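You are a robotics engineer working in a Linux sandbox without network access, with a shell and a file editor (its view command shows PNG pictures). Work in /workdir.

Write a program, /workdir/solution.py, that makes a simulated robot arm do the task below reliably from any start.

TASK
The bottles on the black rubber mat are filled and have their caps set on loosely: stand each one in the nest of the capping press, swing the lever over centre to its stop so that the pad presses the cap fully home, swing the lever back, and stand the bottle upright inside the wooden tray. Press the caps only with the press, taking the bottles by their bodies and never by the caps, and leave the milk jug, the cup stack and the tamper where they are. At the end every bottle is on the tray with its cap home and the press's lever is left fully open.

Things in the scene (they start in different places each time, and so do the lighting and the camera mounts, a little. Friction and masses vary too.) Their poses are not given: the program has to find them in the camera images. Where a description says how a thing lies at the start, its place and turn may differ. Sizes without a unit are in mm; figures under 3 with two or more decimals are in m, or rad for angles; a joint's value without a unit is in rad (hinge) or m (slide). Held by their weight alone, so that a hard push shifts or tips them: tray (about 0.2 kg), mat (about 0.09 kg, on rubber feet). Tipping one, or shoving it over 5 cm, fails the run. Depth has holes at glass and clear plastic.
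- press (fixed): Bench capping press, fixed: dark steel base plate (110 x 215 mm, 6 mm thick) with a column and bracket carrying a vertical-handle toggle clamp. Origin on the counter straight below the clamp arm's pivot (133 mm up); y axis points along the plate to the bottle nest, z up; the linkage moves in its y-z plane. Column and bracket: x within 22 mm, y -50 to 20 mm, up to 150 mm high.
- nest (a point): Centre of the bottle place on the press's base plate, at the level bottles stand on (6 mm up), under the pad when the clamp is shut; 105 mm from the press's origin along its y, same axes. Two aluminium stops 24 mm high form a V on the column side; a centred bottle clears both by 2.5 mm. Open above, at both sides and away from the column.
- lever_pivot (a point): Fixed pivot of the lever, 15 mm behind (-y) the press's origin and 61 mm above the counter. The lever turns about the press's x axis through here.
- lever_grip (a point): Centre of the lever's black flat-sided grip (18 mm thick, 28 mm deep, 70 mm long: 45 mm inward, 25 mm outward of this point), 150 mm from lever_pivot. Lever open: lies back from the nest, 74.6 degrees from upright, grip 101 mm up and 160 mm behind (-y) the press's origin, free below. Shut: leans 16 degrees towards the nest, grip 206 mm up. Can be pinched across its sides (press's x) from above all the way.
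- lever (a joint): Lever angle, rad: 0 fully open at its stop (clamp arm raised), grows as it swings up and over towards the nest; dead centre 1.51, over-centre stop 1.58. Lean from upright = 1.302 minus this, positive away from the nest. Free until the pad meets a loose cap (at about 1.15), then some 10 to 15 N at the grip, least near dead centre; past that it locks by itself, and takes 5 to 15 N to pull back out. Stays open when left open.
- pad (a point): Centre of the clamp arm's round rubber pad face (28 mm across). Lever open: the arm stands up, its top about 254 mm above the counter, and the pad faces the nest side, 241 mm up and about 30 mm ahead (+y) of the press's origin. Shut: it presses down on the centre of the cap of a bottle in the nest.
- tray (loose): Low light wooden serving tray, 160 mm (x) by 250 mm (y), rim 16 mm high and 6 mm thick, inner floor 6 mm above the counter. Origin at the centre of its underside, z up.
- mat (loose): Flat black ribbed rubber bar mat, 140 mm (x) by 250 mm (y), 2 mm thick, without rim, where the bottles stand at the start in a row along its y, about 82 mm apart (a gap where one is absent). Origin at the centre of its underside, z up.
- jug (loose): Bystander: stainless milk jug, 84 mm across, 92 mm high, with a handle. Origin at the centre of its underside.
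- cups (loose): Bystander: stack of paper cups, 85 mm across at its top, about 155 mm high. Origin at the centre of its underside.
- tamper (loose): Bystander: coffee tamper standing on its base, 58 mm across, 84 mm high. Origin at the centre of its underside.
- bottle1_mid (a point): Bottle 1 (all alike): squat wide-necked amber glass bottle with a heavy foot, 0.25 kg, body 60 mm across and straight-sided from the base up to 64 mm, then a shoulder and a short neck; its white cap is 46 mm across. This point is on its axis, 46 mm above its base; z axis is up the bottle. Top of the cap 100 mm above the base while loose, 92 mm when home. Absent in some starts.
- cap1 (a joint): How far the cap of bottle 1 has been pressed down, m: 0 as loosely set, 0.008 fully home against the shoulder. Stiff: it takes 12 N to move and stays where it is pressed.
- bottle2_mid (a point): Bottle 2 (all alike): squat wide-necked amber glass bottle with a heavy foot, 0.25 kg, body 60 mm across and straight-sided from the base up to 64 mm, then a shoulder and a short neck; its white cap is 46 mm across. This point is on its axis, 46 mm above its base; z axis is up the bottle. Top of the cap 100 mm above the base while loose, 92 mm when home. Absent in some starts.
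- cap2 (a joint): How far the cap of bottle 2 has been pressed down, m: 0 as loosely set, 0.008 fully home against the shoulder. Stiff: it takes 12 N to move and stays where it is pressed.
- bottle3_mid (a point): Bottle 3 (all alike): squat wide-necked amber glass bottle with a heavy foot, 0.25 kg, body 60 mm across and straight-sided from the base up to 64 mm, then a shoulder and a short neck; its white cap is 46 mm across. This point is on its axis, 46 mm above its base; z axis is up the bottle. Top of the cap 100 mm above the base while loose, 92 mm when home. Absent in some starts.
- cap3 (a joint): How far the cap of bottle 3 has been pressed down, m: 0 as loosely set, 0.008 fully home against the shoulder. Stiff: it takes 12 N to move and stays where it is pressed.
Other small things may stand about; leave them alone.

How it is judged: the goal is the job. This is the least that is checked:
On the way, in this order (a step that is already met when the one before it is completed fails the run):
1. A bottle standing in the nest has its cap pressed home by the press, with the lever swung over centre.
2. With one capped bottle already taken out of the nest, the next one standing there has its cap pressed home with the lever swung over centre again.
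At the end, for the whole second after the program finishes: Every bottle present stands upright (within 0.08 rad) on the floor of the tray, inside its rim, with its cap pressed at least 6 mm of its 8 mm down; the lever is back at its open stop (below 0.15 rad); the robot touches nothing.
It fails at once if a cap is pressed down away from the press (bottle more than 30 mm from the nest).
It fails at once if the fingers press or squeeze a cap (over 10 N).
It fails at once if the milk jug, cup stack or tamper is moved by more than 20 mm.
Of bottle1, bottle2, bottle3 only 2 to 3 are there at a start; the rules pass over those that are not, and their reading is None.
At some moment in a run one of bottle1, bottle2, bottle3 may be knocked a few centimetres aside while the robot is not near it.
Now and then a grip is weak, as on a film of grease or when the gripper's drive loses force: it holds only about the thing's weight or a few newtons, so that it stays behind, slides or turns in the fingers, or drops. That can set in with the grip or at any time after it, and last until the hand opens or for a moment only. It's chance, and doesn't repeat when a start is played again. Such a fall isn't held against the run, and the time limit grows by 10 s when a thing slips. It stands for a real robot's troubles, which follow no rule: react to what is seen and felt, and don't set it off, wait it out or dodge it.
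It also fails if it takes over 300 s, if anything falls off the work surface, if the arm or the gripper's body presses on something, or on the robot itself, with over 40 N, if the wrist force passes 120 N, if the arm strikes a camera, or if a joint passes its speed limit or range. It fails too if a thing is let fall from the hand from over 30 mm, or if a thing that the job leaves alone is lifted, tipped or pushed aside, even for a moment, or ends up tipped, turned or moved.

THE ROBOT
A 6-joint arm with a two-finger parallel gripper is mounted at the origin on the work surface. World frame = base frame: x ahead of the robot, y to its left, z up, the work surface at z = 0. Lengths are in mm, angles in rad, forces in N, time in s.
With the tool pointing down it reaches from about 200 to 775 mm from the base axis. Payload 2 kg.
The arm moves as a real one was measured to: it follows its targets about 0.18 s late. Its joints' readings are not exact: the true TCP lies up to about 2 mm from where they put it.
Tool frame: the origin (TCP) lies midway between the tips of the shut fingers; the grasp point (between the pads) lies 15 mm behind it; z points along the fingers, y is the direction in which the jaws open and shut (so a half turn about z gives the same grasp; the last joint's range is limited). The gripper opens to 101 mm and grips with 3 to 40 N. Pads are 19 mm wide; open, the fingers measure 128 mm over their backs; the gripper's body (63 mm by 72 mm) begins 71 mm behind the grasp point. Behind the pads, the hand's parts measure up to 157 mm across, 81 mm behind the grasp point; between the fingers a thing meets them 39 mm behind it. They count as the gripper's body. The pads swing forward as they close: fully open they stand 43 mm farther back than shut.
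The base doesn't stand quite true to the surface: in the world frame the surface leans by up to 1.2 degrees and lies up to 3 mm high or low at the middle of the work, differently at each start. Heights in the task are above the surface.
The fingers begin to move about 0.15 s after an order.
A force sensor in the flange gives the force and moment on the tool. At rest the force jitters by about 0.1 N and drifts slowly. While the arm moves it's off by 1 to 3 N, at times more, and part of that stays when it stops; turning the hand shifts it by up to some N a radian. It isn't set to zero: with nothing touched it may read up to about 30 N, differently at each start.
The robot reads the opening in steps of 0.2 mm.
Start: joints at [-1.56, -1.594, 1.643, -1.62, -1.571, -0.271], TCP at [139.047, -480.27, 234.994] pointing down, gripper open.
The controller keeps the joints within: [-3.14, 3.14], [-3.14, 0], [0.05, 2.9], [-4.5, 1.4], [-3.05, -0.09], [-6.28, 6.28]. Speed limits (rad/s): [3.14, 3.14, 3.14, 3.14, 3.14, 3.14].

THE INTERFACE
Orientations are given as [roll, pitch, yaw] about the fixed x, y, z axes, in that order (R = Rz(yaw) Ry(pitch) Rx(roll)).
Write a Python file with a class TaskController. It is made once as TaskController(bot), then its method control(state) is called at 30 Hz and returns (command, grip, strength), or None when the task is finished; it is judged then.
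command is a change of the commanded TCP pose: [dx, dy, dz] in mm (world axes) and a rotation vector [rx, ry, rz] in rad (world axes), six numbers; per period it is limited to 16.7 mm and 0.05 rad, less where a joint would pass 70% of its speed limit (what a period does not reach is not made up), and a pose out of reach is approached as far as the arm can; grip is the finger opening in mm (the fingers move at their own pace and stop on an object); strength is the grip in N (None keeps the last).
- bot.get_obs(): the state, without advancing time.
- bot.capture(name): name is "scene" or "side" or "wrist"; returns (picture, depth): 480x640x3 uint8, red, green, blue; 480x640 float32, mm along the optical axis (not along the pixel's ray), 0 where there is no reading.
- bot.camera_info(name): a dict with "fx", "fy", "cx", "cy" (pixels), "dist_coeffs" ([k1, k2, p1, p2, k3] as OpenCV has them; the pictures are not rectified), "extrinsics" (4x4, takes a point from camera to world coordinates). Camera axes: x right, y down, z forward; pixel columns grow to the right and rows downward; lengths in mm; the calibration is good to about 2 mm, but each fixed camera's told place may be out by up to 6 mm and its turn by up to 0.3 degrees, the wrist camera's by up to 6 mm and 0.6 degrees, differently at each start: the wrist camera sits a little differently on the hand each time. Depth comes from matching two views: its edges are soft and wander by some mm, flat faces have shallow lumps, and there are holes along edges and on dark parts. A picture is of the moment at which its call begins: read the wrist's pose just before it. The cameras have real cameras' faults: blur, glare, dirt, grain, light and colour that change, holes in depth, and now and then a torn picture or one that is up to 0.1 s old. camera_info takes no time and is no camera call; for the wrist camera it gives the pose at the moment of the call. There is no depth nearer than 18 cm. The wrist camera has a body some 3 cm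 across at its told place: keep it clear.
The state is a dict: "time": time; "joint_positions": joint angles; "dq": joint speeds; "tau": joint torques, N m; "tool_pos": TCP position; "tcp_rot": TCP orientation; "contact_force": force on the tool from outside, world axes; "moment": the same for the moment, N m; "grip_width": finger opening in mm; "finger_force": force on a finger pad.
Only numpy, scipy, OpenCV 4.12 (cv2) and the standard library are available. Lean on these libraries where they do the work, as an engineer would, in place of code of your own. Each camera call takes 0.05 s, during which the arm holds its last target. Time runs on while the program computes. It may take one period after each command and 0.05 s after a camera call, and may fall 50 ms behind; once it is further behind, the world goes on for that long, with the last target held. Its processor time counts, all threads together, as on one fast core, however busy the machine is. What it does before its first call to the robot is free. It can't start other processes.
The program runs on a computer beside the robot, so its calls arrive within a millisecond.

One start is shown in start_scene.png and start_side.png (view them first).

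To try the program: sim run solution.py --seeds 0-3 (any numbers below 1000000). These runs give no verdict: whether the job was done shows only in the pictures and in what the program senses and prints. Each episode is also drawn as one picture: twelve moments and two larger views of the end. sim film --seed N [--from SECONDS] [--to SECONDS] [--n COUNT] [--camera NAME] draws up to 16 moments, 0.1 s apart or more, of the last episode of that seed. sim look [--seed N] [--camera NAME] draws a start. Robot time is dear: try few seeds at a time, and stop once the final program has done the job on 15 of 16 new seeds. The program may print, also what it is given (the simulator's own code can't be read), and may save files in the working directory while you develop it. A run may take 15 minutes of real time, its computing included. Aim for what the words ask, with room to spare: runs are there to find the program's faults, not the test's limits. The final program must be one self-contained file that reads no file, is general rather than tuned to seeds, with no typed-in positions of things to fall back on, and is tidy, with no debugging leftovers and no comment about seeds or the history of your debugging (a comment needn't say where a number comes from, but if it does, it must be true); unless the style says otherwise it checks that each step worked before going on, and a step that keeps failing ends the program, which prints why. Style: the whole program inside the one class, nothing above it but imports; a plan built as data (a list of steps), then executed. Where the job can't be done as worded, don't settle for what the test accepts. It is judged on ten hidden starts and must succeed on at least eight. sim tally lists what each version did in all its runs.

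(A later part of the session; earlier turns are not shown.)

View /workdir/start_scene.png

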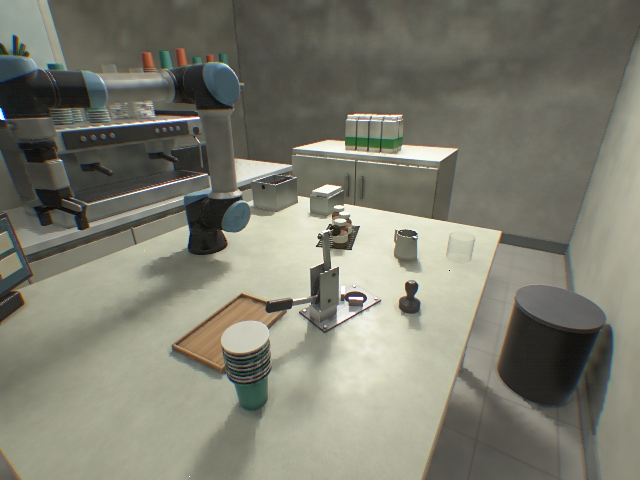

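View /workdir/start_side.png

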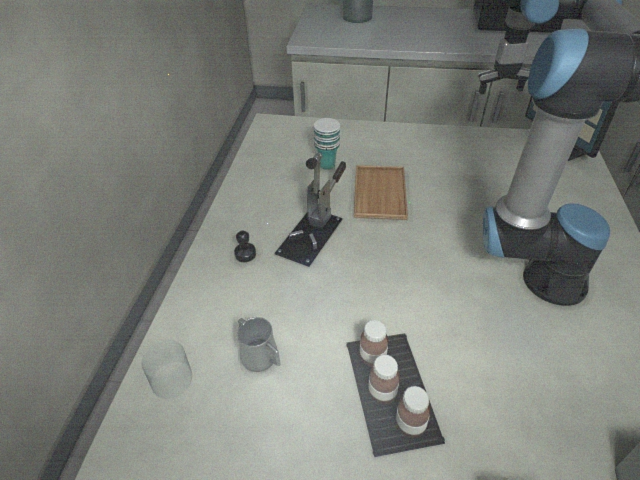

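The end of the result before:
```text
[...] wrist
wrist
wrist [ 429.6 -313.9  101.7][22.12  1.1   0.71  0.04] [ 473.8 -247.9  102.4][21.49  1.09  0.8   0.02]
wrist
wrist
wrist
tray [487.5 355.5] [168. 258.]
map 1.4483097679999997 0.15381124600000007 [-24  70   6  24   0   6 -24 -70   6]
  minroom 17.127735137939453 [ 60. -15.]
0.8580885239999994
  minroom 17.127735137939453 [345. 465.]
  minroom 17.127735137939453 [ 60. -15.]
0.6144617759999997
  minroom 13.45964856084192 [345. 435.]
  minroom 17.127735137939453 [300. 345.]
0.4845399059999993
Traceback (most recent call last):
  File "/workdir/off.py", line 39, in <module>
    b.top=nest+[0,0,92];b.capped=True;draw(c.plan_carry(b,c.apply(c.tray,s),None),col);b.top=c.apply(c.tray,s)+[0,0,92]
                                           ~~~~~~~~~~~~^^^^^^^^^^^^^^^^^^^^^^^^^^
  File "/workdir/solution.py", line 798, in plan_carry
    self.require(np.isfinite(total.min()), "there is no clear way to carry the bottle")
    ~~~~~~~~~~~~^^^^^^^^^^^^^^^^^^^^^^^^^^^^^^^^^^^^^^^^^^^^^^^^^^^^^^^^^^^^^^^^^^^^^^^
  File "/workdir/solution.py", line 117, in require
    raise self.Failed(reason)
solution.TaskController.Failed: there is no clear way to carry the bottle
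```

```bash
cd /workdir; python3 - <<'E'
s=open('off.py').read()
s=s.replace("        b.top=nest+[0,0,92];b.capped=True;draw(c.plan_carry(b,c.apply(c.tray,s),None),col);b.top=c.apply(c.tray,s)+[0,0,92]",
"""        b.top=nest+[0,0,92];b.capped=True
        print('   slot room',c.grip_clearance(c.apply(c.tray,s)+[0,0,45],np.arange(24)*np.pi/12,c.others(b)).round().astype(int))
        print('   nest room',c.grip_clearance(nest+[0,0,45],np.arange(24)*np.pi/12,c.others(b)).round().astype(int))
        try: draw(c.plan_carry(b,c.apply(c.tray,s),None),col)
        except c.Failed as e: print(e)
        b.top=c.apply(c.tray,s)+[0,0,92]""")
open('off.py','w').write(s)
s=open('solution.py').read()
s=s.replace("""        picture, depth = self.bot.capture(name)
""","""        picture, depth = self.bot.capture(name)
        depth = cv2.medianBlur(depth, 5 if name == "wrist" else 3)
""")
s=s.replace("0.005, 0.02, 0.02, 20, 20, 20, 0.1])","0.005, 0.02, 0.02, 20, 20, 20, 0.1, 1])").replace("self.flat_pose(*values[10:])","self.flat_pose(*values[10:13])")
s=s.replace("parts.append(self.edge_errors(view, self.press, edges))","parts.append(self.edge_errors(view, self.press, edges) - values[13])")
s=s.replace("for view, edges in zip(views, outlines)]))","for view, edges in zip(views, outlines)]) - values[13])").replace("np.abs(self.edge_errors(v, self.press, e))","np.abs(self.edge_errors(v, self.press, e)-values[13])")
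open('solution.py','w').write(s)
E
OMP_NUM_THREADS=1 python3 off.py
```

View /workdir/m.png

View /workdir/m1.png

```text
--- 1 0.3958288379999999 0.7670455550000002 
 [ 0.329  1.391 -1.992  0.004  0.003  0.004  0.004  0.006 -0.017 -6.     5.095 -4.526 -0.02  -0.528] [(20, 0.13), (48, 0.2), (48, 0.44), (43, 0.71), (48, 0.24), (40, 0.98), (32, 0.15), (48, 0.26), (48, 0.63)] [572.709 -33.27 ] -0.02887811533104546
scene [ 399.1 -390.2  101.8][19.96  1.2   1.43  0.07] [ 428.2 -315.4  102.1][20.44  1.12  0.65  0.05] [ 473.  -247.8  101.9][19.67  1.19  0.63  0.05]
side [ 469.9 -246.    98. ][21.98  1.11  1.63  0.24]
wrist [ 396.3 -387.7  102. ][22.45  1.02  0.31  0.01] [ 428.5 -313.6  101.8][22.65  1.05  0.32  0.02] [ 470.8 -249.4  102.2][22.1   1.07  0.4   0.03]
wrist [ 398.6 -385.2  101.7][20.5   1.15  0.3   0.03] [ 429.3 -311.3  101.7][21.87  1.07  0.35  0.03] [ 474.  -245.9  102.1][22.34  1.07  0.45  0.03]
wrist [ 470.  -246.3  102.4][20.2   1.09  0.26  0.03]
wrist
wrist
wrist [ 428.8 -312.5  101.4][21.85  1.12  0.24  0.03] [ 473.4 -247.3  102.1][21.38  1.08  0.23  0.01]
wrist
wrist
wrist
tray [487.5 357. ] [168. 255.]
map 1.4140934360000004 0.1139308579999998 [ 24  70   6 -24   0   6  24 -70   6]
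  minroom 17.268951416015625 [ 60. -15.]
0.5978460879999998
   slot room [56 56 56 56 56 56 56 10  4 31 18 -1 -1 -1 -1 -1 -1 -1 -1  4 -8 -1 33 52]
   nest room [ -1  -3 -12 -18 -21 -38 -38 -35 -20 -18  -7  -3  -1  -1  -1  -1   8   3  -7   1   9   8   8  10]
  minroom 17.268951416015625 [345. 345.]
  minroom 17.268951416015625 [ 60. -15.]
0.6711594989999998
   slot room [ 10  20  -1  -1  -1  35  24  -9  -4  -2  -5 -16 -16 -15 -21 -30 -30 -28 -16 -16 -16 -11   0   3]
   nest room [ -1  -3 -12 -18 -21 -38 -38 -35 -20 -18  -7  -3  -1  -1  -1  -1   8   3  -7   1   9   8   8  10]
  minroom 17.268951416015625 [345. 435.]
  minroom 17.268951416015625 [300. 345.]
0.4466834569999998
   slot room [-16 -16  -5  -1   5  14 -16 -52 -24  -9  30  20  -1  -1  -1 -11 -16 -16 -16 -28 -30 -30 -21 -15]
   nest room [ -1  -3 -12 -18 -21 -38 -38 -35 -20 -18  -7  -3  -1  -1  -1  -1   8   3  -7   1   9   8   8  10]
  minroom 20.220489501953125 [240. 150.]
--- 2 0.19547823099999917 0.3321772190000001 
 [ 0.26   2.738  3.854  0.006  0.     0.007 -0.003 -0.004  0.014  3.891 -3.087  4.036  0.009 -0.53 ] [(12, 0.66), (43, 0.27), (46, 0.35), (45, 0.2), (48, 0.25), (43, 0.25), (37, 0.26)] [654.516  41.365] 0.3470713463664243
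scene
side [ 580.1 -117.9   98.7][20.11  1.17  1.23  0.19]
wrist [ 573.6 -117.5  101.5][21.69  1.11  0.32  0.01] [ 579.9 -276.2  102.1][21.01  1.12  0.28  0.02] [ 579.4 -202.9  102.2][20.55  1.12  0.31  0.01]
wrist [ 574.3 -115.7  102.1][22.49  1.04  0.36  0.02] [ 581.  -274.2  101.9][21.94  1.07  0.34  0.03] [ 581.7 -202.6  102.2][22.89  1.04  0.33  0.02]
wrist [ 574.1 -113.6  102.2][21.4   1.14  0.27  0.04] [ 582.7 -204.2  101.9][19.89  1.07  0.37  0.05]
wrist
wrist [ 575.9 -115.9  101.6][22.3   1.07  0.27  0.03]
wrist [ 575.  -115.   102.1][21.54  1.12  0.23  0.01] [ 583.9 -203.8  102. ][21.05  1.07  0.35  0.01]
wrist
tray [490.787 376.184] [165.901 259.433]
map 1.250832686999999 0.13147861600000077 [-24 -70   6  24   0   6 -24  70   6]
  minroom 13.226112365722656 [300. 375.]
0.374580044
   slot room [56 56 56 56 56 56 56 13  1 -4 51 -1 -1 -1 -1 -1 -1 -1 -1 -1 -6  1 33 53]
   nest room [  9  12   0  -7 -18 -20 -30 -38 -38 -23  -7  -1  -1  -1  -1  -1  -1   8  -6  -4   9   8   9   9]
  minroom 13.226112365722656 [15. 15.]
  minroom 13.226112365722656 [285. 375.]
0.42830832799999996
   slot room [ 10  20  -1  -1  45  34  23  13 -27  -1  -6 -16 -16 -15 -22 -30 -30 -27 -16 -16 -16 -10   0   3]
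   nest room [  9  12   0  -7 -18 -20 -30 -38 -38 -23  -7  -1  -1  -1  -1  -1  -1   8  -6  -4   9   8   9   9]
  minroom 13.226112365722656 [15. 60.]
  minroom 13.226112365722656 [345. 375.]
0.48680082399999947
   slot room [-16 -16  -4  -1   5  14  25 -11 -62  -7 -14  -1  -1  -1  -1 -12 -16 -16 -16 -29 -30 -30 -20 -15]
   nest room [  9  12   0  -7 -18 -20 -30 -38 -38 -23  -7  -1  -1  -1  -1  -1  -1   8  -6  -4   9   8   9   9]
  minroom 13.226112365722656 [15. 90.]
--- 3 0.21996263800000015 0.35021668699999964 
 [-1.083  4.609  6.555  0.002 -0.001 -0.003 -0.003  0.017  0.002 -6.076 -3.57  12.01   0.015 -0.593] [(6, 0.55), (47, 0.19), (47, 0.32), (48, 0.26), (48, 0.3), (43, 0.56), (32, 0.4)] [619.591  85.491] 0.12942753319607742
scene
side [444.9 380.1 101. ][20.8   1.15  0.76  0.03]
wrist
wrist [428.5 297.2 101.9][22.23  1.09  0.38  0.07]
wrist [429.3 296.1 102.4][21.86  1.08  0.33  0.03] [441.6 379.6 102.1][21.17  1.1   0.32  0.  ]
wrist [427.9 300.  102.1][22.39  1.05  0.39  0.04] [440.6 382.5 102. ][22.33  1.02  0.31  0.02]
wrist
wrist
wrist
tray [ 364.58  -221.426] [170.182 257.579]
map 1.2819427899999987 0.10160859999999872 [-24 -55   6  24  55   6]
  minroom 12.351886749267578 [75.  0.]
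0.3051374970000005
   slot room [ -1  -1  56  56  56  56  56  56  56  46  52  56  56  44  17 -39  -8  -4  18  50  -1  -1  -1  -1]
   nest room [ 12   1  -9 -18 -20 -27 -38 -38 -26 -20 -17  -6  -1  -1  -1  -1  -1   8  -2  -5   9   9   8   9]
  minroom 12.351886749267578 [ 0. 45.]
  minroom 12.351886749267578 [0. 0.]
0.31962032200000223
   slot room [ -1  47  56  56  56  56  56  52  43  37  33  20  12   0  -6  -7 -15 -14  -4  -1  -1  -1  -1  -1]
   nest room [ 12   1  -9 -18 -20 -27 -38 -38 -26 -20 -17  -6  -1  -1  -1  -1  -1   8  -2  -5   9   9   8   9]
  minroom 12.351886749267578 [ 0. 60.]
--- 4 0.15767639799999955 0.4331978999999997 
 [-1.06   0.203  6.699  0.006  0.001  0.006 -0.004  0.004  0.016 10.445 -0.268  6.759  0.015 -0.352] [(7, 1.5), (44, 0.88), (45, 0.47), (32, 0.15), (48, 0.25), (42, 0.28), (31, 0.22)] [662.512  -0.339] -0.2588351490928185
scene
side
wrist
wrist [530.9 116.5 102. ][20.88  1.13  0.34  0.03]
wrist [531.4 118.3 101.8][22.22  1.02  0.37  0.02] [562.5 273.9 101.7][22.23  1.05  0.32  0.04]
wrist [530.7 118.9 102. ][20.64  1.18  0.4   0.04] [560.9 278.4 101.9][21.95  1.05  0.3   0.03]
wrist [532.4 116.5 102.9][21.29  1.1   0.21  0.03]
wrist [532.  117.3 101.5][21.2   1.06  0.3   0.03] [563.6 275.5 102. ][21.24  1.08  0.25  0.01]
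wrist
tray [ 512.176 -323.767] [166.284 256.103]
map 1.163036732000002 0.082810091999999 [-24  55   6  24 -55   6]
  minroom 10.828475952148438 [345. 345.]
0.2090132880000013
   slot room [ 56  56  56  56  56  56  56  56  -1  -1  -1  -1  -1  14  -4 -18 -48  11  45  56  56  -1  -1  -1]
   nest room [ -3 -10 -18 -20 -37 -38 -37 -20 -18  -1  -1  -1  -1  -1  -1  -1  -1  -1  -6   5   9   8  10  11]
  minroom 10.828475952148438 [345. 375.]
  minroom 10.828475952148438 [345. 345.]
0.3109411479999977
   slot room [ 12  19  31  37  42  51  -1  -1  -1  -1  -1  -1  -1 -13   3  -7   0 -10  -3 -13 -15  -9  -5  -1]
   nest room [ -3 -10 -18 -20 -37 -38 -37 -20 -18  -1  -1  -1  -1  -1  -1  -1  -1  -1  -6   5   9   8  10  11]
  minroom 10.828475952148438 [345. 405.]
```

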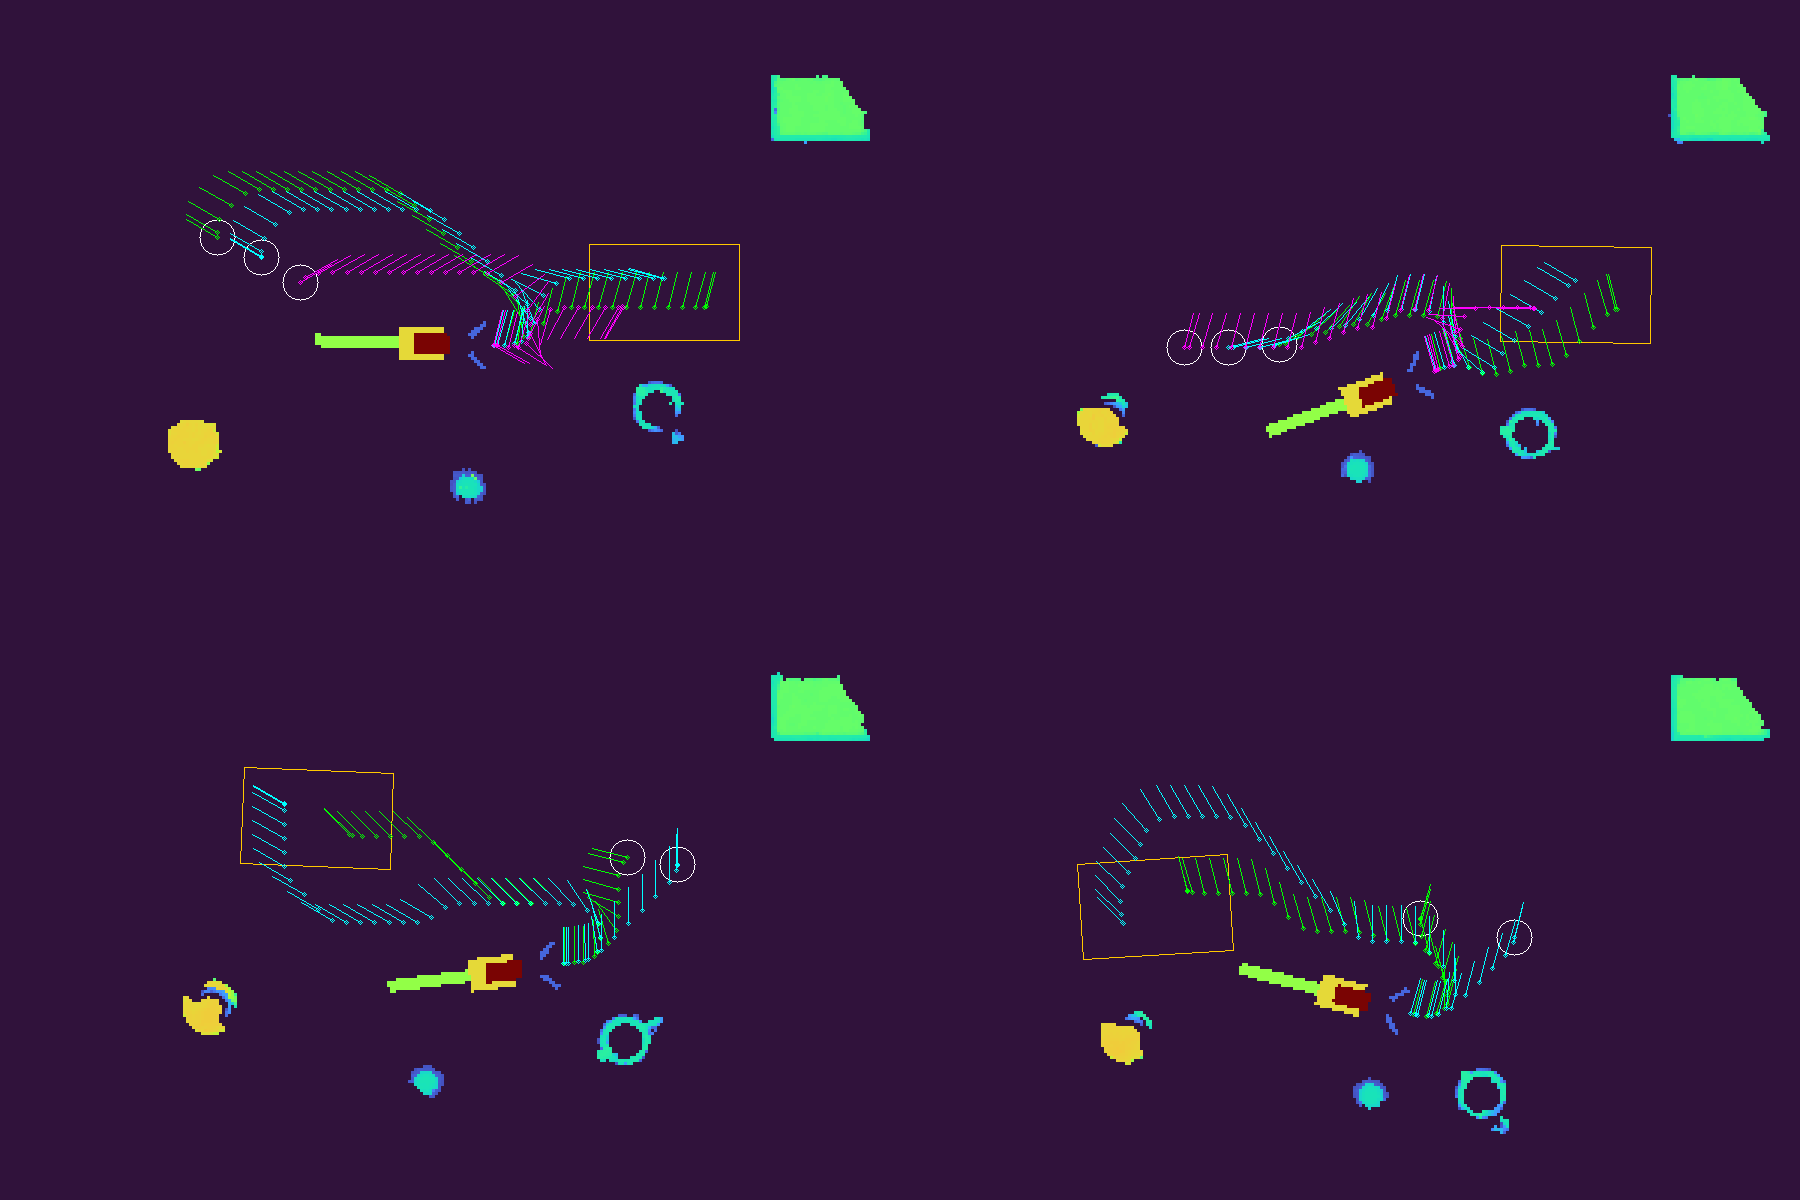

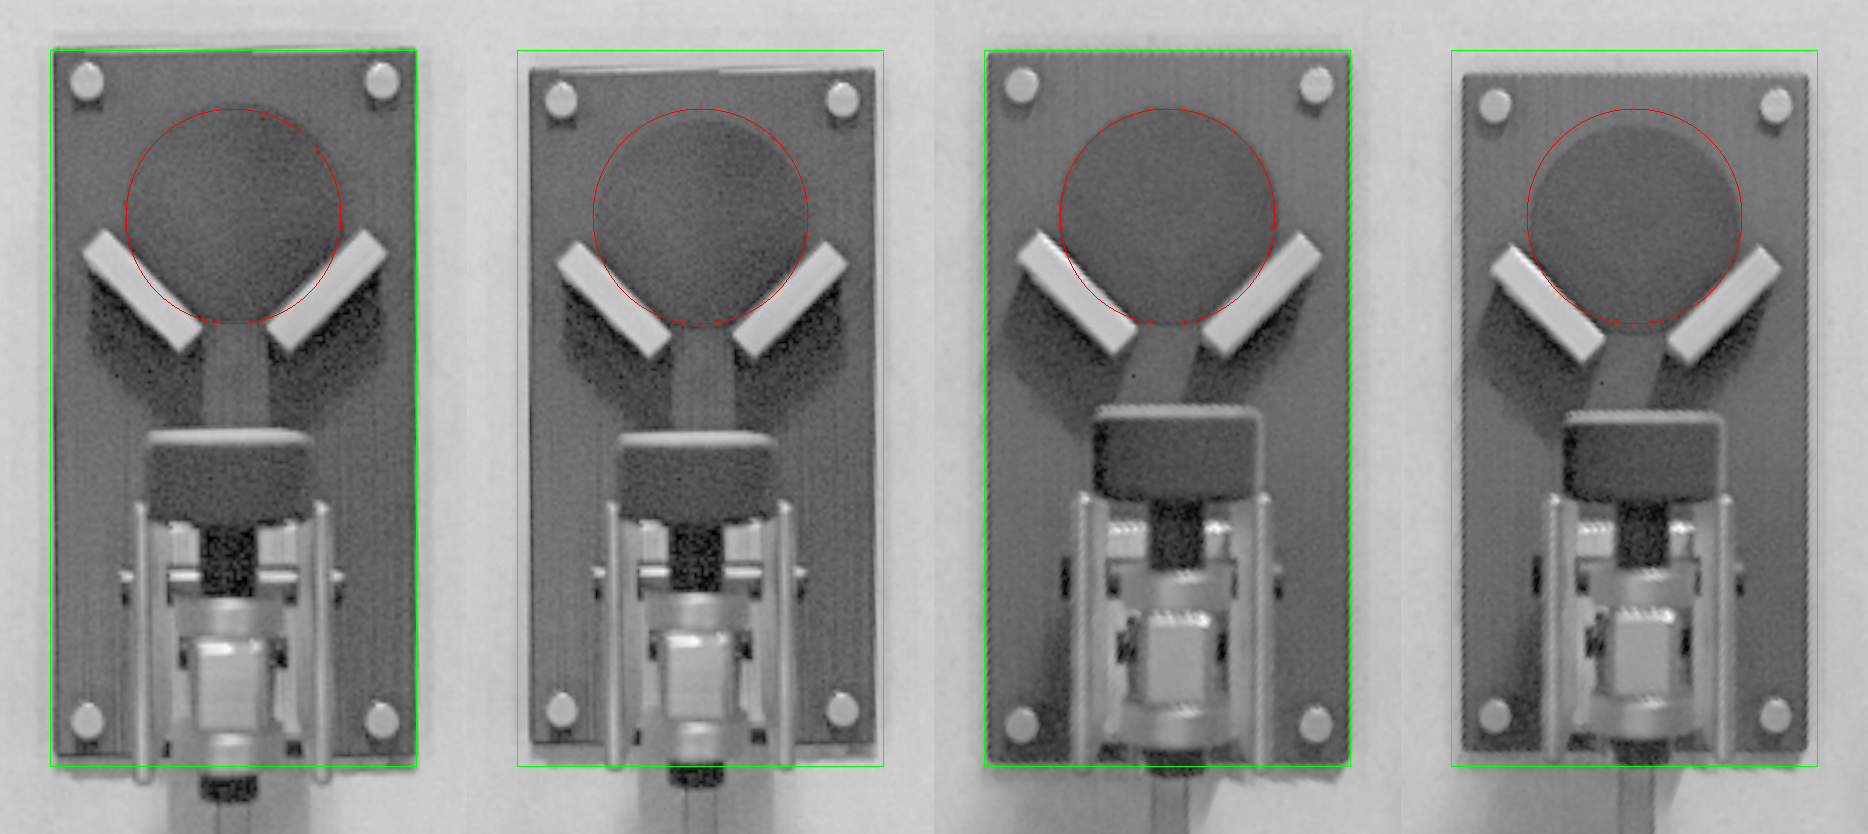

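```bash
cd /workdir; cat > ed.py <<'E'
import re
class Ed:
    def __init__(s): s.s=open('solution.py').read()
    def rep(s,a,b):
        assert s.s.count(a)==1,(s.s.count(a),a); s.s=s.s.replace(a,b)
    def fn(s,name,new):
        m=re.search(r'(    @staticmethod\n)?    def '+name+r'\(.*?\n\n(?=    (def |@|# --))',s.s,re.S); assert m,name
        s.s=s.s[:m.start()]+(new.strip('\n')+'\n\n' if new else '')+s.s[m.end():]
    def save(s): open('solution.py','w').write(s.s)
E
python3 - <<'E'
from ed import Ed
e=Ed()
e.rep("45, np.radians(55)","45, np.radians(50)")
e.rep("(26, 79, 34, 8, np.pi / 4, 30), (-26, 79, 34, 8, -np.pi / 4, 30))","(26, 79, 40, 9, np.pi / 4, 30), (-26, 79, 40, 9, -np.pi / 4, 30))")
e.rep("""        self.views, self.bottles, self.slots = [], [], []
""","""        self.views, self.bottles = [], []
        self.lever = SimpleNamespace(angle=0.0, held=False, play=None, tare=None)
""")
e.rep("""(f"press cap {number}", self.press_cap, 1),
                     (f"stand bottle {number} in the tray", self.unload_nest, 0)]""","""(f"shut the lever on bottle {number}", self.shut_lever, 1),
                     (f"open the lever from bottle {number}", self.open_lever, 0),
                     (f"stand bottle {number} in the tray", self.unload_nest, 3)]""")
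e.rep("""                if failures[name] >=""","""                yield from self.release_lever()
                if failures[name] >=""")
e.rep("(0, 0.8)","(0, 0.85)")
e.rep("capped=False, slot=None)","capped=False, watched=True)")
e.rep("""        self.align_side_camera(self.capture("side"))
        self.map_obstacles()
        self.slots = self.choose_slots()
""","""        for view in self.views[:2]:
            self.align_fixed_camera(view)
        self.map_obstacles()
""")
e.fn("load_nest",'''
    def load_nest(self):
        if self.current and self.current.capped:
            return
        yield from self.watch_bottles()
        self.current = bottle = self.current or min((b for b in self.bottles if not b.capped), key=self.pick_cost)
        if not self.in_nest(bottle):
            yield from self.open_lever()
            yield from self.transfer(bottle, [self.apply(self.press, self.NEST + [0, 1.5, 0])], self.lead_from_nest())
        self.require(self.in_nest(bottle), "the bottle does not stand in the middle of the nest")
''')
e.fn("press_cap",'''
    def shut_lever(self):
        if self.current.capped:
            return
        yield from self.take_lever()
        self.require(self.current not in self.displaced_bottles(), "the bottle has left the nest")
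        yield from self.swing(max(1.1, self.lever.angle), 0.9)
        yield from self.swing(self.DEAD_CENTRE + 0.02, 0.45)
        self.require((yield from self.seat(self.LEVER_STOP + 0.15, 20)), "the over-centre stop was not felt")
        self.current.capped = True
        self.current.top = self.current.top - [0, 0, self.CAP_LOOSE - self.CAP_HOME]

    def open_lever(self):
        if self.lever.angle < self.LEVER_OPEN:
            return
        yield from self.take_lever()
        yield from self.swing(min(1.2, self.lever.angle), 0.5)
        yield from self.swing(0.04, 0.9)
        yield from self.seat(-0.1, 6)
        yield from self.release_lever()
        self.require(self.lever.angle < self.LEVER_OPEN, f"the lever is seen at {self.lever.angle:.2f} rad")
''')
e.rep("    TRAY_SIZE, TRAY_FLOOR","    TRAY_SIZE,  TRAY_FLOOR")
e.rep("150, 1.302, 1.51, 1.58\n","150, 1.302, 1.51, 1.58\n    LEVER_OPEN = 0.08\n")
e.rep("    TRAY_SIZE,  TRAY_FLOOR","    TRAY_SIZE, TRAY_FLOOR")
e.fn("unload_nest",'''
    def unload_nest(self):
        yield from self.put_in_tray(self.current)
        self.current = None
''')
e.fn("put_in_tray",'''
    def put_in_tray(self, bottle):
        yield from self.watch_bottles()
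        yield from self.transfer(bottle, self.rank_places(bottle))
        self.require(self.in_tray(bottle), "the bottle does not stand in the tray")
''')
e.fn("transfer",'''
    def transfer(self, bottle, spots, lead=None):
        """Picks a bottle up, stands it on the first of the spots that it can be carried to and looks at it.

        If a lead is given, the bottle comes in straight from the spot plus that lead.
        """
        route = yield from self.line_up(bottle, spots, lead)
        if bottle.capped and self.in_nest(bottle) and bottle.top[2] > self.PLATE_TOP + self.CAP_HOME + 3:
            bottle.capped = False
            raise self.Failed("the cap is not home")
        try:
            yield from self.pick(bottle, route[0, 3])
            yield from self.carry(bottle, route)
            yield from self.lower()
        except self.Failed:
            yield from self.let_go(bottle)
            raise
        yield from self.let_go(bottle)
''')
e.fn("line_up",'''
    def line_up(self, bottle, spots, lead):
        """Plans the carry and brings the open hand in front of the bottle. Returns the route."""
        for _ in range(3):
            planned = np.array([other.top for other in self.bottles])
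            routes = (self.plan_carry(bottle, spot, lead) for spot in spots)
            route = next((route for route in routes if route is not None), None)
            self.require(route is not None, "there is no clear way to carry the bottle")
            self.opening = self.BOTTLE_OPENING
            ready = self.grip_pose(self.grip_point(bottle), route[0, 3], self.STAND_OFF)
            yield from self.travel(ready, turn_ahead=route[:, 3] - route[0, 3])
            if not (yield from self.sight(bottle)):
                yield from self.search(bottle)
            elif not (yield from self.watch_bottles()):
                if np.linalg.norm((planned - [other.top for other in self.bottles])[:, :2], axis=1).max() < 8:
                    return route
        raise self.Failed("the bottles are not where they were seen")
''')
e.rep("yield from self.lower(self.floor_at(self.pad_centre()), careful=True)","yield from self.lower(careful=True)")
e.rep('''    def lower(self, floor, careful=False):
        """Lowers the held bottle until it is felt to stand."""
''','''    def lower(self, careful=False):
        """Lowers the held bottle until it is felt to stand."""
        floor = self.floor_at(self.pad_centre())
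''')
e.rep("""        if np.linalg.norm(self.pad_centre() - self.grip_point(bottle)) > 0:
            bottle.top = self.pad_centre() + [0, 0, self.cap_height(bottle) - self.GRIP_HEIGHT]
""","")
e.rep("""            return self.state["grip_width"] < 2 * self.BOTTLE_RADIUS - 4
""","""            return self.state["grip_width"] < 2 * self.BOTTLE_RADIUS - 4
""")
e.rep("""        self.require(abs(width - 2 * self.BOTTLE_RADIUS) < 4, f"the fingers closed to {width:.0f} mm")
""","""        self.require(abs(width - 2 * self.BOTTLE_RADIUS) < 4, f"the fingers closed to {width:.0f} mm")
        bottle.watched = True
""")
e.rep("""            if not done or held(now=True):
""","""            bottle.top = self.pad_centre() + [0, 0, self.cap_height(bottle) - self.GRIP_HEIGHT - self.CARRY_GAP]
            if not done or held(now=True):
""")
e.rep("""    def in_tray(self, bottle):""","""    def in_nest(self, bottle):
        return self.offset(bottle, self.apply(self.press, self.NEST)) < 6 and self.upright(bottle)

    def lead_from_nest(self):
        \"\"\"The straight move that takes a bottle out of the V, by its open side.\"\"\"
        return 30 * self.press[:2, 1]

    def in_tray(self, bottle):""")
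e.fn("take_lever",'''
    def take_lever(self):
        """Pinches the lever's grip, yielding sideways so that the fingers centre on it."""
        lever = self.lever
        if lever.held:
            return
        self.opening = 50
        pose = self.lever_pose(lever.angle)
        hover = pose @ self.shift([0, 0, -70])
        if lever.angle < self.LEVER_OPEN:
            yield from self.travel(hover)
        else:   # the obstacle map shows the press open, so come from straight above it
            yield from self.travel(self.above_lever())
            yield from self.glide([hover], 200)
        lever.held = True
        self.require((yield from self.glide([pose], 100, self.force_guard(12))), "the hand met something")
        lever.play, lever.tare = np.zeros(2), self.state["contact_force"].copy()
        self.opening, self.strength = 0, 35
        for _ in range(36):
            yield from self.lever_step(0)
        self.require(self.holds_lever(), "the fingers missed the lever")

    def above_lever(self):
        """A hand pose clear of the press, from which the lever is in view at any angle."""
        return self.hand_pose(self.apply(self.press, [0, -90, 330]), self.heading_of(self.press) - np.pi / 2, 0)
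''')
s=e.s; i=s.rindex("    def shut_lever(self):"); j=s.index("    # ------------------------------------------------------------------ looking")
e.s=s[:i]+'''    def release_lever(self):
        """Lets go of the lever, if the hand is at it, and sees at what angle it stays."""
        if not self.lever.held:
            return
        self.lever.held = False
        yield from self.halt()
        yield from self.set_fingers(50, 20)
        yield from self.glide([self.commanded_pose() @ self.shift([0, 0, -60])], 200, settle=0)
        self.opening = self.BOTTLE_OPENING
        yield from self.glide([self.above_lever()], 300)
        self.lever.angle = self.find_lever(self.capture("wrist"))

'''+s[j:]
e.fn("watch_bottles",'''
    def displaced_bottles(self):
        """The bottles that a fixed camera sees are no longer where they were left."""
        views = [self.capture(name) for name in ("side", "scene")]
        clouds = [(self.cloud(view), self.camera_pose(view)[:3, 3]) for view in views]
        displaced = []
        for bottle in self.bottles:
            shifts = [shift for cloud in clouds if (shift := self.cap_shift(*cloud, bottle.top)) is not None]
            if bottle.watched and shifts and min(map(np.linalg.norm, shifts)) > 11:
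                displaced.append(bottle)
        return displaced

    def watch_bottles(self):
        """Finds again any bottle that has been knocked aside. Returns whether the hand went to look."""
        displaced = self.displaced_bottles()
        for bottle in displaced:
            before = bottle.top
            yield from self.search(bottle)
            bottle.watched = self.offset(bottle, before) > 5
            print(f"{self.state['time']:5.1f} s  a bottle is found {self.offset(bottle, before):.0f} mm from its place")
        return bool(displaced)
''')
e.rep("def update_bottles(self, view, least_move=0):","def update_bottles(self, view):")
e.rep("if least_move <= gaps[row, column] < 120:","if gaps[row, column] < 120:")
e.rep('''self.cloud(view, levelled=view.name != "wrist")
        points = points[(points[:, 2] > 82)''','''self.cloud(view)
        points = points[(points[:, 2] > 82)''')
e.rep(''', 2), view.name == "wrist")''',''', 2))''')
e.rep("def fit_cap(self, points, centre, sharp):","def fit_cap(self, points, centre):")
e.rep("(2 if sharp else 4)","2.5");e.rep("(1.2 if sharp else 3)","1.2");e.rep("leans = sharp and np.hypot(*plane[:2]) > 0.07","leans = np.hypot(*plane[:2]) > 0.085")
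e.rep("        labels, count = ndimage.label(cv2.dist","        labels, _ = ndimage.label(cv2.dist")
e.fn("align_side_camera",'''
    def cap_shift(self, points, eye, top):
        """How far from top a fixed camera at eye sees a cap, in plan view; None if that place is hidden from it."""
        points = points[(points[:, 2] > top[2] - 8) & (points[:, 2] < eye[2] - 50)]
        through = eye[:2] + (points[:, :2] - eye[:2]) * ((top[2] - eye[2]) / (points[:, 2] - eye[2]))[:, None]
        above = points[:, 2] > top[2] + 14
        if np.sum(above & (np.linalg.norm(through - top[:2], axis=1) < 45)) > 3:
            return None
        shifts = points[~above, :2] - top[:2]
        shifts = shifts[np.linalg.norm(shifts, axis=1) < 36]
        return shifts.mean(axis=0) if len(shifts) > 10 else np.array([np.inf, 0])

    def align_fixed_camera(self, view):
        """Corrects a fixed camera's told pose so that it sees the counter and the caps where the wrist camera does."""
        def move(correction):
            camera = self.camera_pose(view)
            self.camera_fix[view.name] = self.camera_fix[view.name] @ np.linalg.inv(camera) @ correction @ camera

        (a, b, c), _ = self.counter_plane(self.cloud(view))
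        level = self.shift([0, 0, -c])
        level[:3, :3] = Rotation.from_rotvec([-b, a, 0]).as_matrix()
        move(level)
        for _ in range(2):
            points, eye = self.cloud(view), self.camera_pose(view)[:3, 3]
            shifts = [self.cap_shift(points, eye, bottle.top) for bottle in self.bottles]
            shifts = [shift for shift in shifts if shift is not None and np.linalg.norm(shift) < 14]
            if shifts:
                move(self.shift([*-np.median(shifts, axis=0), 0]))

    def find_lever(self, view):
        """The lever's angle: the first, from open to shut, at which the camera sees the upper face of its grip."""
        points = self.apply(np.linalg.inv(self.press), self.cloud(view)) - self.LEVER_PIVOT
        points = points[(np.abs(points[:, 0]) < 7) & (np.abs(np.linalg.norm(points, axis=1) - 145) < 40)]
        angles = np.arange(-0.1, self.LEVER_STOP + 0.1, 0.01)
        scores = []
        for angle in angles:
            _, along, across = self.lever_axes(angle) @ points.T
            outside = np.maximum(np.abs(along - self.LEVER_LENGTH + 10) - 35, np.abs(across) - 14)
            near = (along > self.LEVER_LENGTH - 45) & (np.abs(across) < 24)
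            scores.append(np.sum(np.where(np.abs(outside) < 4, 1 - np.abs(outside) / 4, -0.5)[near]))
        scores = np.array(scores)
        self.require(scores.max() > 40, "the lever is not in sight")
        first = np.argmax(scores > max(40, 0.2 * scores.max()))
        self.leverlog = scores
        return angles[first + np.argmax(scores[first:first + 15])]
''')
e.fn("choose_slots",'''
    def rank_places(self, bottle):
        """Places in the tray for a bottle, first those that leave the hand most room, now and for the bottles to come."""
        standing = self.others(bottle)
        places = [self.apply(self.tray, [x, y, self.TRAY_FLOOR]) for x in (-29, 0, 29) for y in (-73, 0, 73)]
        places = [place for place in places if all(np.linalg.norm((place - top)[:2]) > 70 for top in standing)]
        headings = np.linspace(-np.pi, np.pi, 24, endpoint=False)
        spots = np.array([*places, self.apply(self.press, self.NEST)]) + [0, 0, self.GRIP_HEIGHT]
        placed = [other.top for other in self.bottles if other is not bottle and other.capped]
        now, later, *beside = (self.grip_clearance(spots[:, None], headings, tops) for tops in
                               [standing, placed, *([place + [0, 0, self.CAP_HOME]] for place in places)])

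        def cost(order):
            if any(np.linalg.norm(places[a] - places[b]) < 72 for a, b in itertools.combinations(order, 2)):
                return np.inf
            rooms = [now[order[0]]] + [np.min([later[spot], *(beside[k][spot] for k in order[:count])], axis=0)
                                       for count in range(1, len(order)) for spot in (order[count], -1)]
            return sum(min(self.crowding(np.sort(room)[-4:].mean()), 100) for room in rooms)

        to_come = sum(not other.capped for other in self.bottles)
        orders = sorted(itertools.permutations(range(len(places)), 1 + to_come), key=cost)
        return [places[k] for k in dict.fromkeys(order[0] for order in orders)]
''')
e.rep("def plan_carry(self, bottle, spot, entry):","def plan_carry(self, bottle, spot, lead):")
e.rep("""        Returns rows of (x, y, height of the bottle's base, heading).
""","""        Returns rows of (x, y, height of the bottle's base, heading), or None if there is no route.
""")
e.rep("""< 15:     # leave the V by its open side
            lead_in.append(point[:2] + 30 * self.press[:2, 1])
        lead_out = [spot[:2]] if entry is None else [entry[:2], spot[:2]]""","""< 15:
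            lead_in.append(point[:2] + self.lead_from_nest())
        lead_out = [spot[:2]] if lead is None else [spot[:2] + lead, spot[:2]]""")
e.rep("""        self.require(np.isfinite(total.min()), "there is no clear way to carry the bottle")
""","""        if np.isinf(total.min()):
            return None
""")
e.rep("self.current not in self.displaced_bottles()","all(bottle is not self.current for bottle in self.displaced_bottles())")
e.save()
s=open('off.py').read()
s=s.replace("slot=None","watched=True").replace("sl=c.choose_slots();","sl=c.bottles;").replace(",np.array(sl).ravel())",")")
s=s.replace("    for v in V:\n","    for v in V[:0]:\n")
s=s.replace("c.plan_carry(b,nest,c.apply(c.press,c.NEST+[0,30,0]))","c.plan_carry(b,nest,c.lead_from_nest())")
s=s.replace("        print('   slot room',","        t=time.process_time();s=c.apply(np.linalg.inv(c.tray),c.rank_places(b)[0]);print('slot',s,time.process_time()-t)\n        print('   slot room',")
s=s.replace("    im=cv2.resize","""    for v in V[:2]:
        c.align_fixed_camera(v);P=c.cloud(v);E=c.camera_pose(v)[:3,3]
        for d in ([0,0,0],[20,0,0],[0,-20,0],[0,30,0]): print(v.name,d,[None if (x:=c.cap_shift(P,E,b.top+d)) is None else round(float(np.linalg.norm(x)),1) for b in c.bottles])
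    print('lever',[c.find_lever(v).round(2) for v in V[6:9]])
    im=cv2.resize""")
open('off.py','w').write(s)
E
OMP_NUM_THREADS=1 python3 off.py
```

```text
--- 1 0.2512319139999999 0.4001850090000001 
 [ 0.329  1.391 -1.992  0.004  0.003  0.004  0.004  0.006 -0.017 -6.     5.095 -4.526 -0.02  -0.528] [(20, 0.13), (48, 0.2), (48, 0.44), (43, 0.71), (48, 0.24), (40, 0.98), (32, 0.15), (48, 0.26), (48, 0.63)] [572.709 -33.27 ] -0.02887811533104546
tray [487.5 357. ] [168. 255.]
map 1.300789957 1.365999999958234e-05
scene [0, 0, 0] [1.1, 3.1, 1.1]
scene [20, 0, 0] [15.7, 17.8, 17.5]
scene [0, -20, 0] [17.5, 17.2, 17.8]
scene [0, 30, 0] [20.5, 22.1, 20.7]
side [0, 0, 0] [3.9, 4.1, 3.5]
side [20, 0, 0] [16.3, 22.2, 18.3]
side [0, -20, 0] [18.3, 19.2, 15.6]
side [0, 30, 0] [20.7, 20.6, 24.5]
lever [np.float64(-0.0), np.float64(-0.0), np.float64(-0.0)]
  minroom 17.323932647705078 [ 60. -15.]
0.5890990130000002
slot [29. 73.  6.] 0.17374982900000013
   slot room [55 55 55 55 55 55 55 23 23 37 28 -1 -1 -1 -1 -1 -1 -1 -1 10  0  9 39 55]
   nest room [ -1  -3 -12 -18 -22 -38 -38 -37 -20 -18  -8  -3  -1  -1  -1   8   8   8   1   8   8   8   8   9]
  minroom 17.323932647705078 [345. 345.]
  minroom 17.323932647705078 [ 60. -15.]
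0.5001755919999997
slot [0. 0. 6.] 0.08926181899999985
   slot room [ -3   6  16  27  38  39  28  17  -1  -2  -6 -13 -16 -16 -18 -21 -24 -24 -22 -18 -16 -16 -15  -6]
   nest room [ -1  -3 -12 -18 -22 -38 -38 -37 -20 -18  -8  -3  -1  -1  -1   8   8   8   1   8   8   8   8   9]
  minroom 17.323932647705078 [345. 420.]
  minroom 19.928848266601562 [300. 300.]
0.4591501229999997
slot [-29. -73.   6.] 0.04019043799999977
   slot room [ -3  -1  -1  -1  38  39  28 -14  -5  -2  -6 -13 -16 -16 -18 -21 -24 -24 -22 -18 -16 -16 -15  -6]
   nest room [ -1  -3 -12 -18 -22 -38 -38 -37 -20 -18  -8  -3  -1  -1  -1   8   8   8   1   8   8   8   8   9]
  minroom 17.323932647705078 [345. 420.]
--- 2 0.13884584400000044 0.29389204699999993 
 [ 0.26   2.738  3.854  0.006  0.     0.007 -0.003 -0.004  0.014  3.891 -3.087  4.036  0.009 -0.53 ] [(12, 0.66), (43, 0.27), (46, 0.35), (45, 0.2), (48, 0.25), (43, 0.25), (37, 0.26)] [654.516  41.365] 0.3470713463664243
tray [490.787 376.184] [165.901 259.433]
map 1.1016603899999993 1.102000000052783e-05
scene [0, 0, 0] [1.0, 1.9, 0.0]
scene [20, 0, 0] [17.5, None, 17.7]
scene [0, -20, 0] [17.9, None, 13.9]
scene [0, 30, 0] [24.2, 9.2, 23.0]
side [0, 0, 0] [1.5, 0.0, 4.4]
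side [20, 0, 0] [17.7, 19.1, 21.4]
side [0, -20, 0] [18.5, 16.8, 15.2]
side [0, 30, 0] [22.0, 4.1, 23.8]
lever [np.float64(-0.01), np.float64(-0.0), np.float64(-0.0)]
  minroom 13.044939041137695 [300. 375.]
0.377334909
slot [-29. -73.   6.] 0.279786734
   slot room [55 55 55 55 55 55 55 44 14 16 55 -1 -1 -1 -1 -1 -1 -1 -1 10  2 10 39 55]
   nest room [  8  10  -1  -7 -18 -20 -33 -38 -38 -25 -18  -7  -1  -1  -1  -1  -1   8   1   6   8   8   8   8]
  minroom 13.044939041137695 [15. 15.]
  minroom 13.044939041137695 [75. 15.]
0.48472399100000096
slot [0. 0. 6.] 0.09168712600000006
   slot room [ -2   6  17  27  38  38  28  17   1  -2  -6 -14 -16 -16 -18 -22 -24 -24 -22 -18 -16 -16 -14  -6]
   nest room [  8  10  -1  -7 -18 -20 -33 -38 -38 -25 -18  -7  -1  -1  -1  -1  -1   8   1   6   8   8   8   8]
  minroom 13.044939041137695 [15. 60.]
  minroom 13.044939041137695 [30. 15.]
0.40612745900000036
slot [29. 73.  6.] 0.04071806800000033
   slot room [ -2  -1  -1  -1  38  38  28  17 -19 -20  -6 -14 -16 -16 -18 -22 -24 -24 -22 -18 -16 -16 -14  -6]
   nest room [  8  10  -1  -7 -18 -20 -33 -38 -38 -25 -18  -7  -1  -1  -1  -1  -1   8   1   6   8   8   8   8]
  minroom 13.044939041137695 [15. 60.]
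--- 3 0.13945746099999923 0.29843278900000136 
 [-1.083  4.609  6.555  0.002 -0.001 -0.003 -0.003  0.017  0.002 -6.076 -3.57  12.01   0.015 -0.593] [(6, 0.55), (47, 0.19), (47, 0.32), (48, 0.26), (48, 0.3), (43, 0.56), (32, 0.4)] [619.591  85.491] 0.12942753319607742
tray [ 364.58  -221.426] [170.182 257.579]
map 1.2147997409999984 1.068000000259417e-05
scene [0, 0, 0] [2.3, 2.3]
scene [20, 0, 0] [16.2, 20.8]
scene [0, -20, 0] [18.1, 19.6]
scene [0, 30, 0] [24.6, None]
side [0, 0, 0] [0.8, 0.8]
side [20, 0, 0] [18.0, 18.3]
side [0, -20, 0] [18.3, 17.4]
side [0, 30, 0] [16.3, 21.8]
lever [np.float64(-0.01), np.float64(-0.0), np.float64(-0.0)]
  minroom 12.117134094238281 [75.  0.]
0.2587810409999989
slot [-29. -73.   6.] 0.18322629500000076
   slot room [ -1  -1  55  55  55  55  55  55  55  55  55  55  55  55  18 -25   3   4  23  55  -1  -1  -1  -1]
   nest room [ 10   0  -8 -15 -20 -30 -38 -38 -29 -19 -15  -6  -1  -1  -1  -1  -1   8   5   4   8   8   8   8]
  minroom 12.117134094238281 [ 0. 45.]
  minroom 12.117134094238281 [0. 0.]
0.3188300240000004
slot [-29.  73.   6.] 0.1015125490000024
   slot room [54 55 55 55 55 55 55 55 55 55 41 36 50 34 12  3  7 12  8 15 -1 -1 -1 -1]
   nest room [ 10   0  -8 -15 -20 -30 -38 -38 -29 -19 -15  -6  -1  -1  -1  -1  -1   8   5   4   8   8   8   8]
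  minroom 12.117134094238281 [ 0. -0.]
--- 4 0.16183531100000081 0.44289806300000123 
 [-1.06   0.203  6.699  0.006  0.001  0.006 -0.004  0.004  0.016 10.445 -0.268  6.759  0.015 -0.352] [(7, 1.5), (44, 0.88), (45, 0.47), (32, 0.15), (48, 0.25), (42, 0.28), (31, 0.22)] [662.512  -0.339] -0.2588351490928185
tray [ 512.176 -323.767] [166.284 256.103]
map 1.2706905909999975 9.930000000935024e-06
scene [0, 0, 0] [0.0, None]
scene [20, 0, 0] [18.8, None]
scene [0, -20, 0] [18.7, None]
scene [0, 30, 0] [23.0, None]
side [0, 0, 0] [2.2, 2.2]
side [20, 0, 0] [17.2, 19.7]
side [0, -20, 0] [20.1, 19.6]
side [0, 30, 0] [24.1, 23.7]
lever [np.float64(-0.0), np.float64(-0.0), np.float64(-0.0)]
  minroom 9.431253433227539 [345. 345.]
0.21733620499999873
slot [-29. -73.   6.] 0.1682111010000007
   slot room [55 55 55 55 55 55 -1 -1 -1 -1 -1 -1 -1 17  6  1 14 47 55 55 55 55 55 55]
   nest room [ -3 -12 -18 -20 -38 -38 -38 -20 -18  -7  -1  -1  -1  -1  -1  -1  -1   8   2   8   8   8   9   9]
  minroom 9.431253433227539 [345. 345.]
  minroom 9.431253433227539 [345. 345.]
0.29740299099999845
slot [-29.  73.   6.] 0.12410642000000038
   slot room [ 55  44  39  26  23  16   8  11  22  24  -1  34  21  16   5 -21 -26  16  49  55  55  -1  -1  -1]
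   nest room [ -3 -12 -18 -20 -38 -38 -38 -20 -18  -7  -1  -1  -1  -1  -1  -1  -1   8   2   8   8   8   9   9]
  minroom 9.431253433227539 [345. 360.]
```

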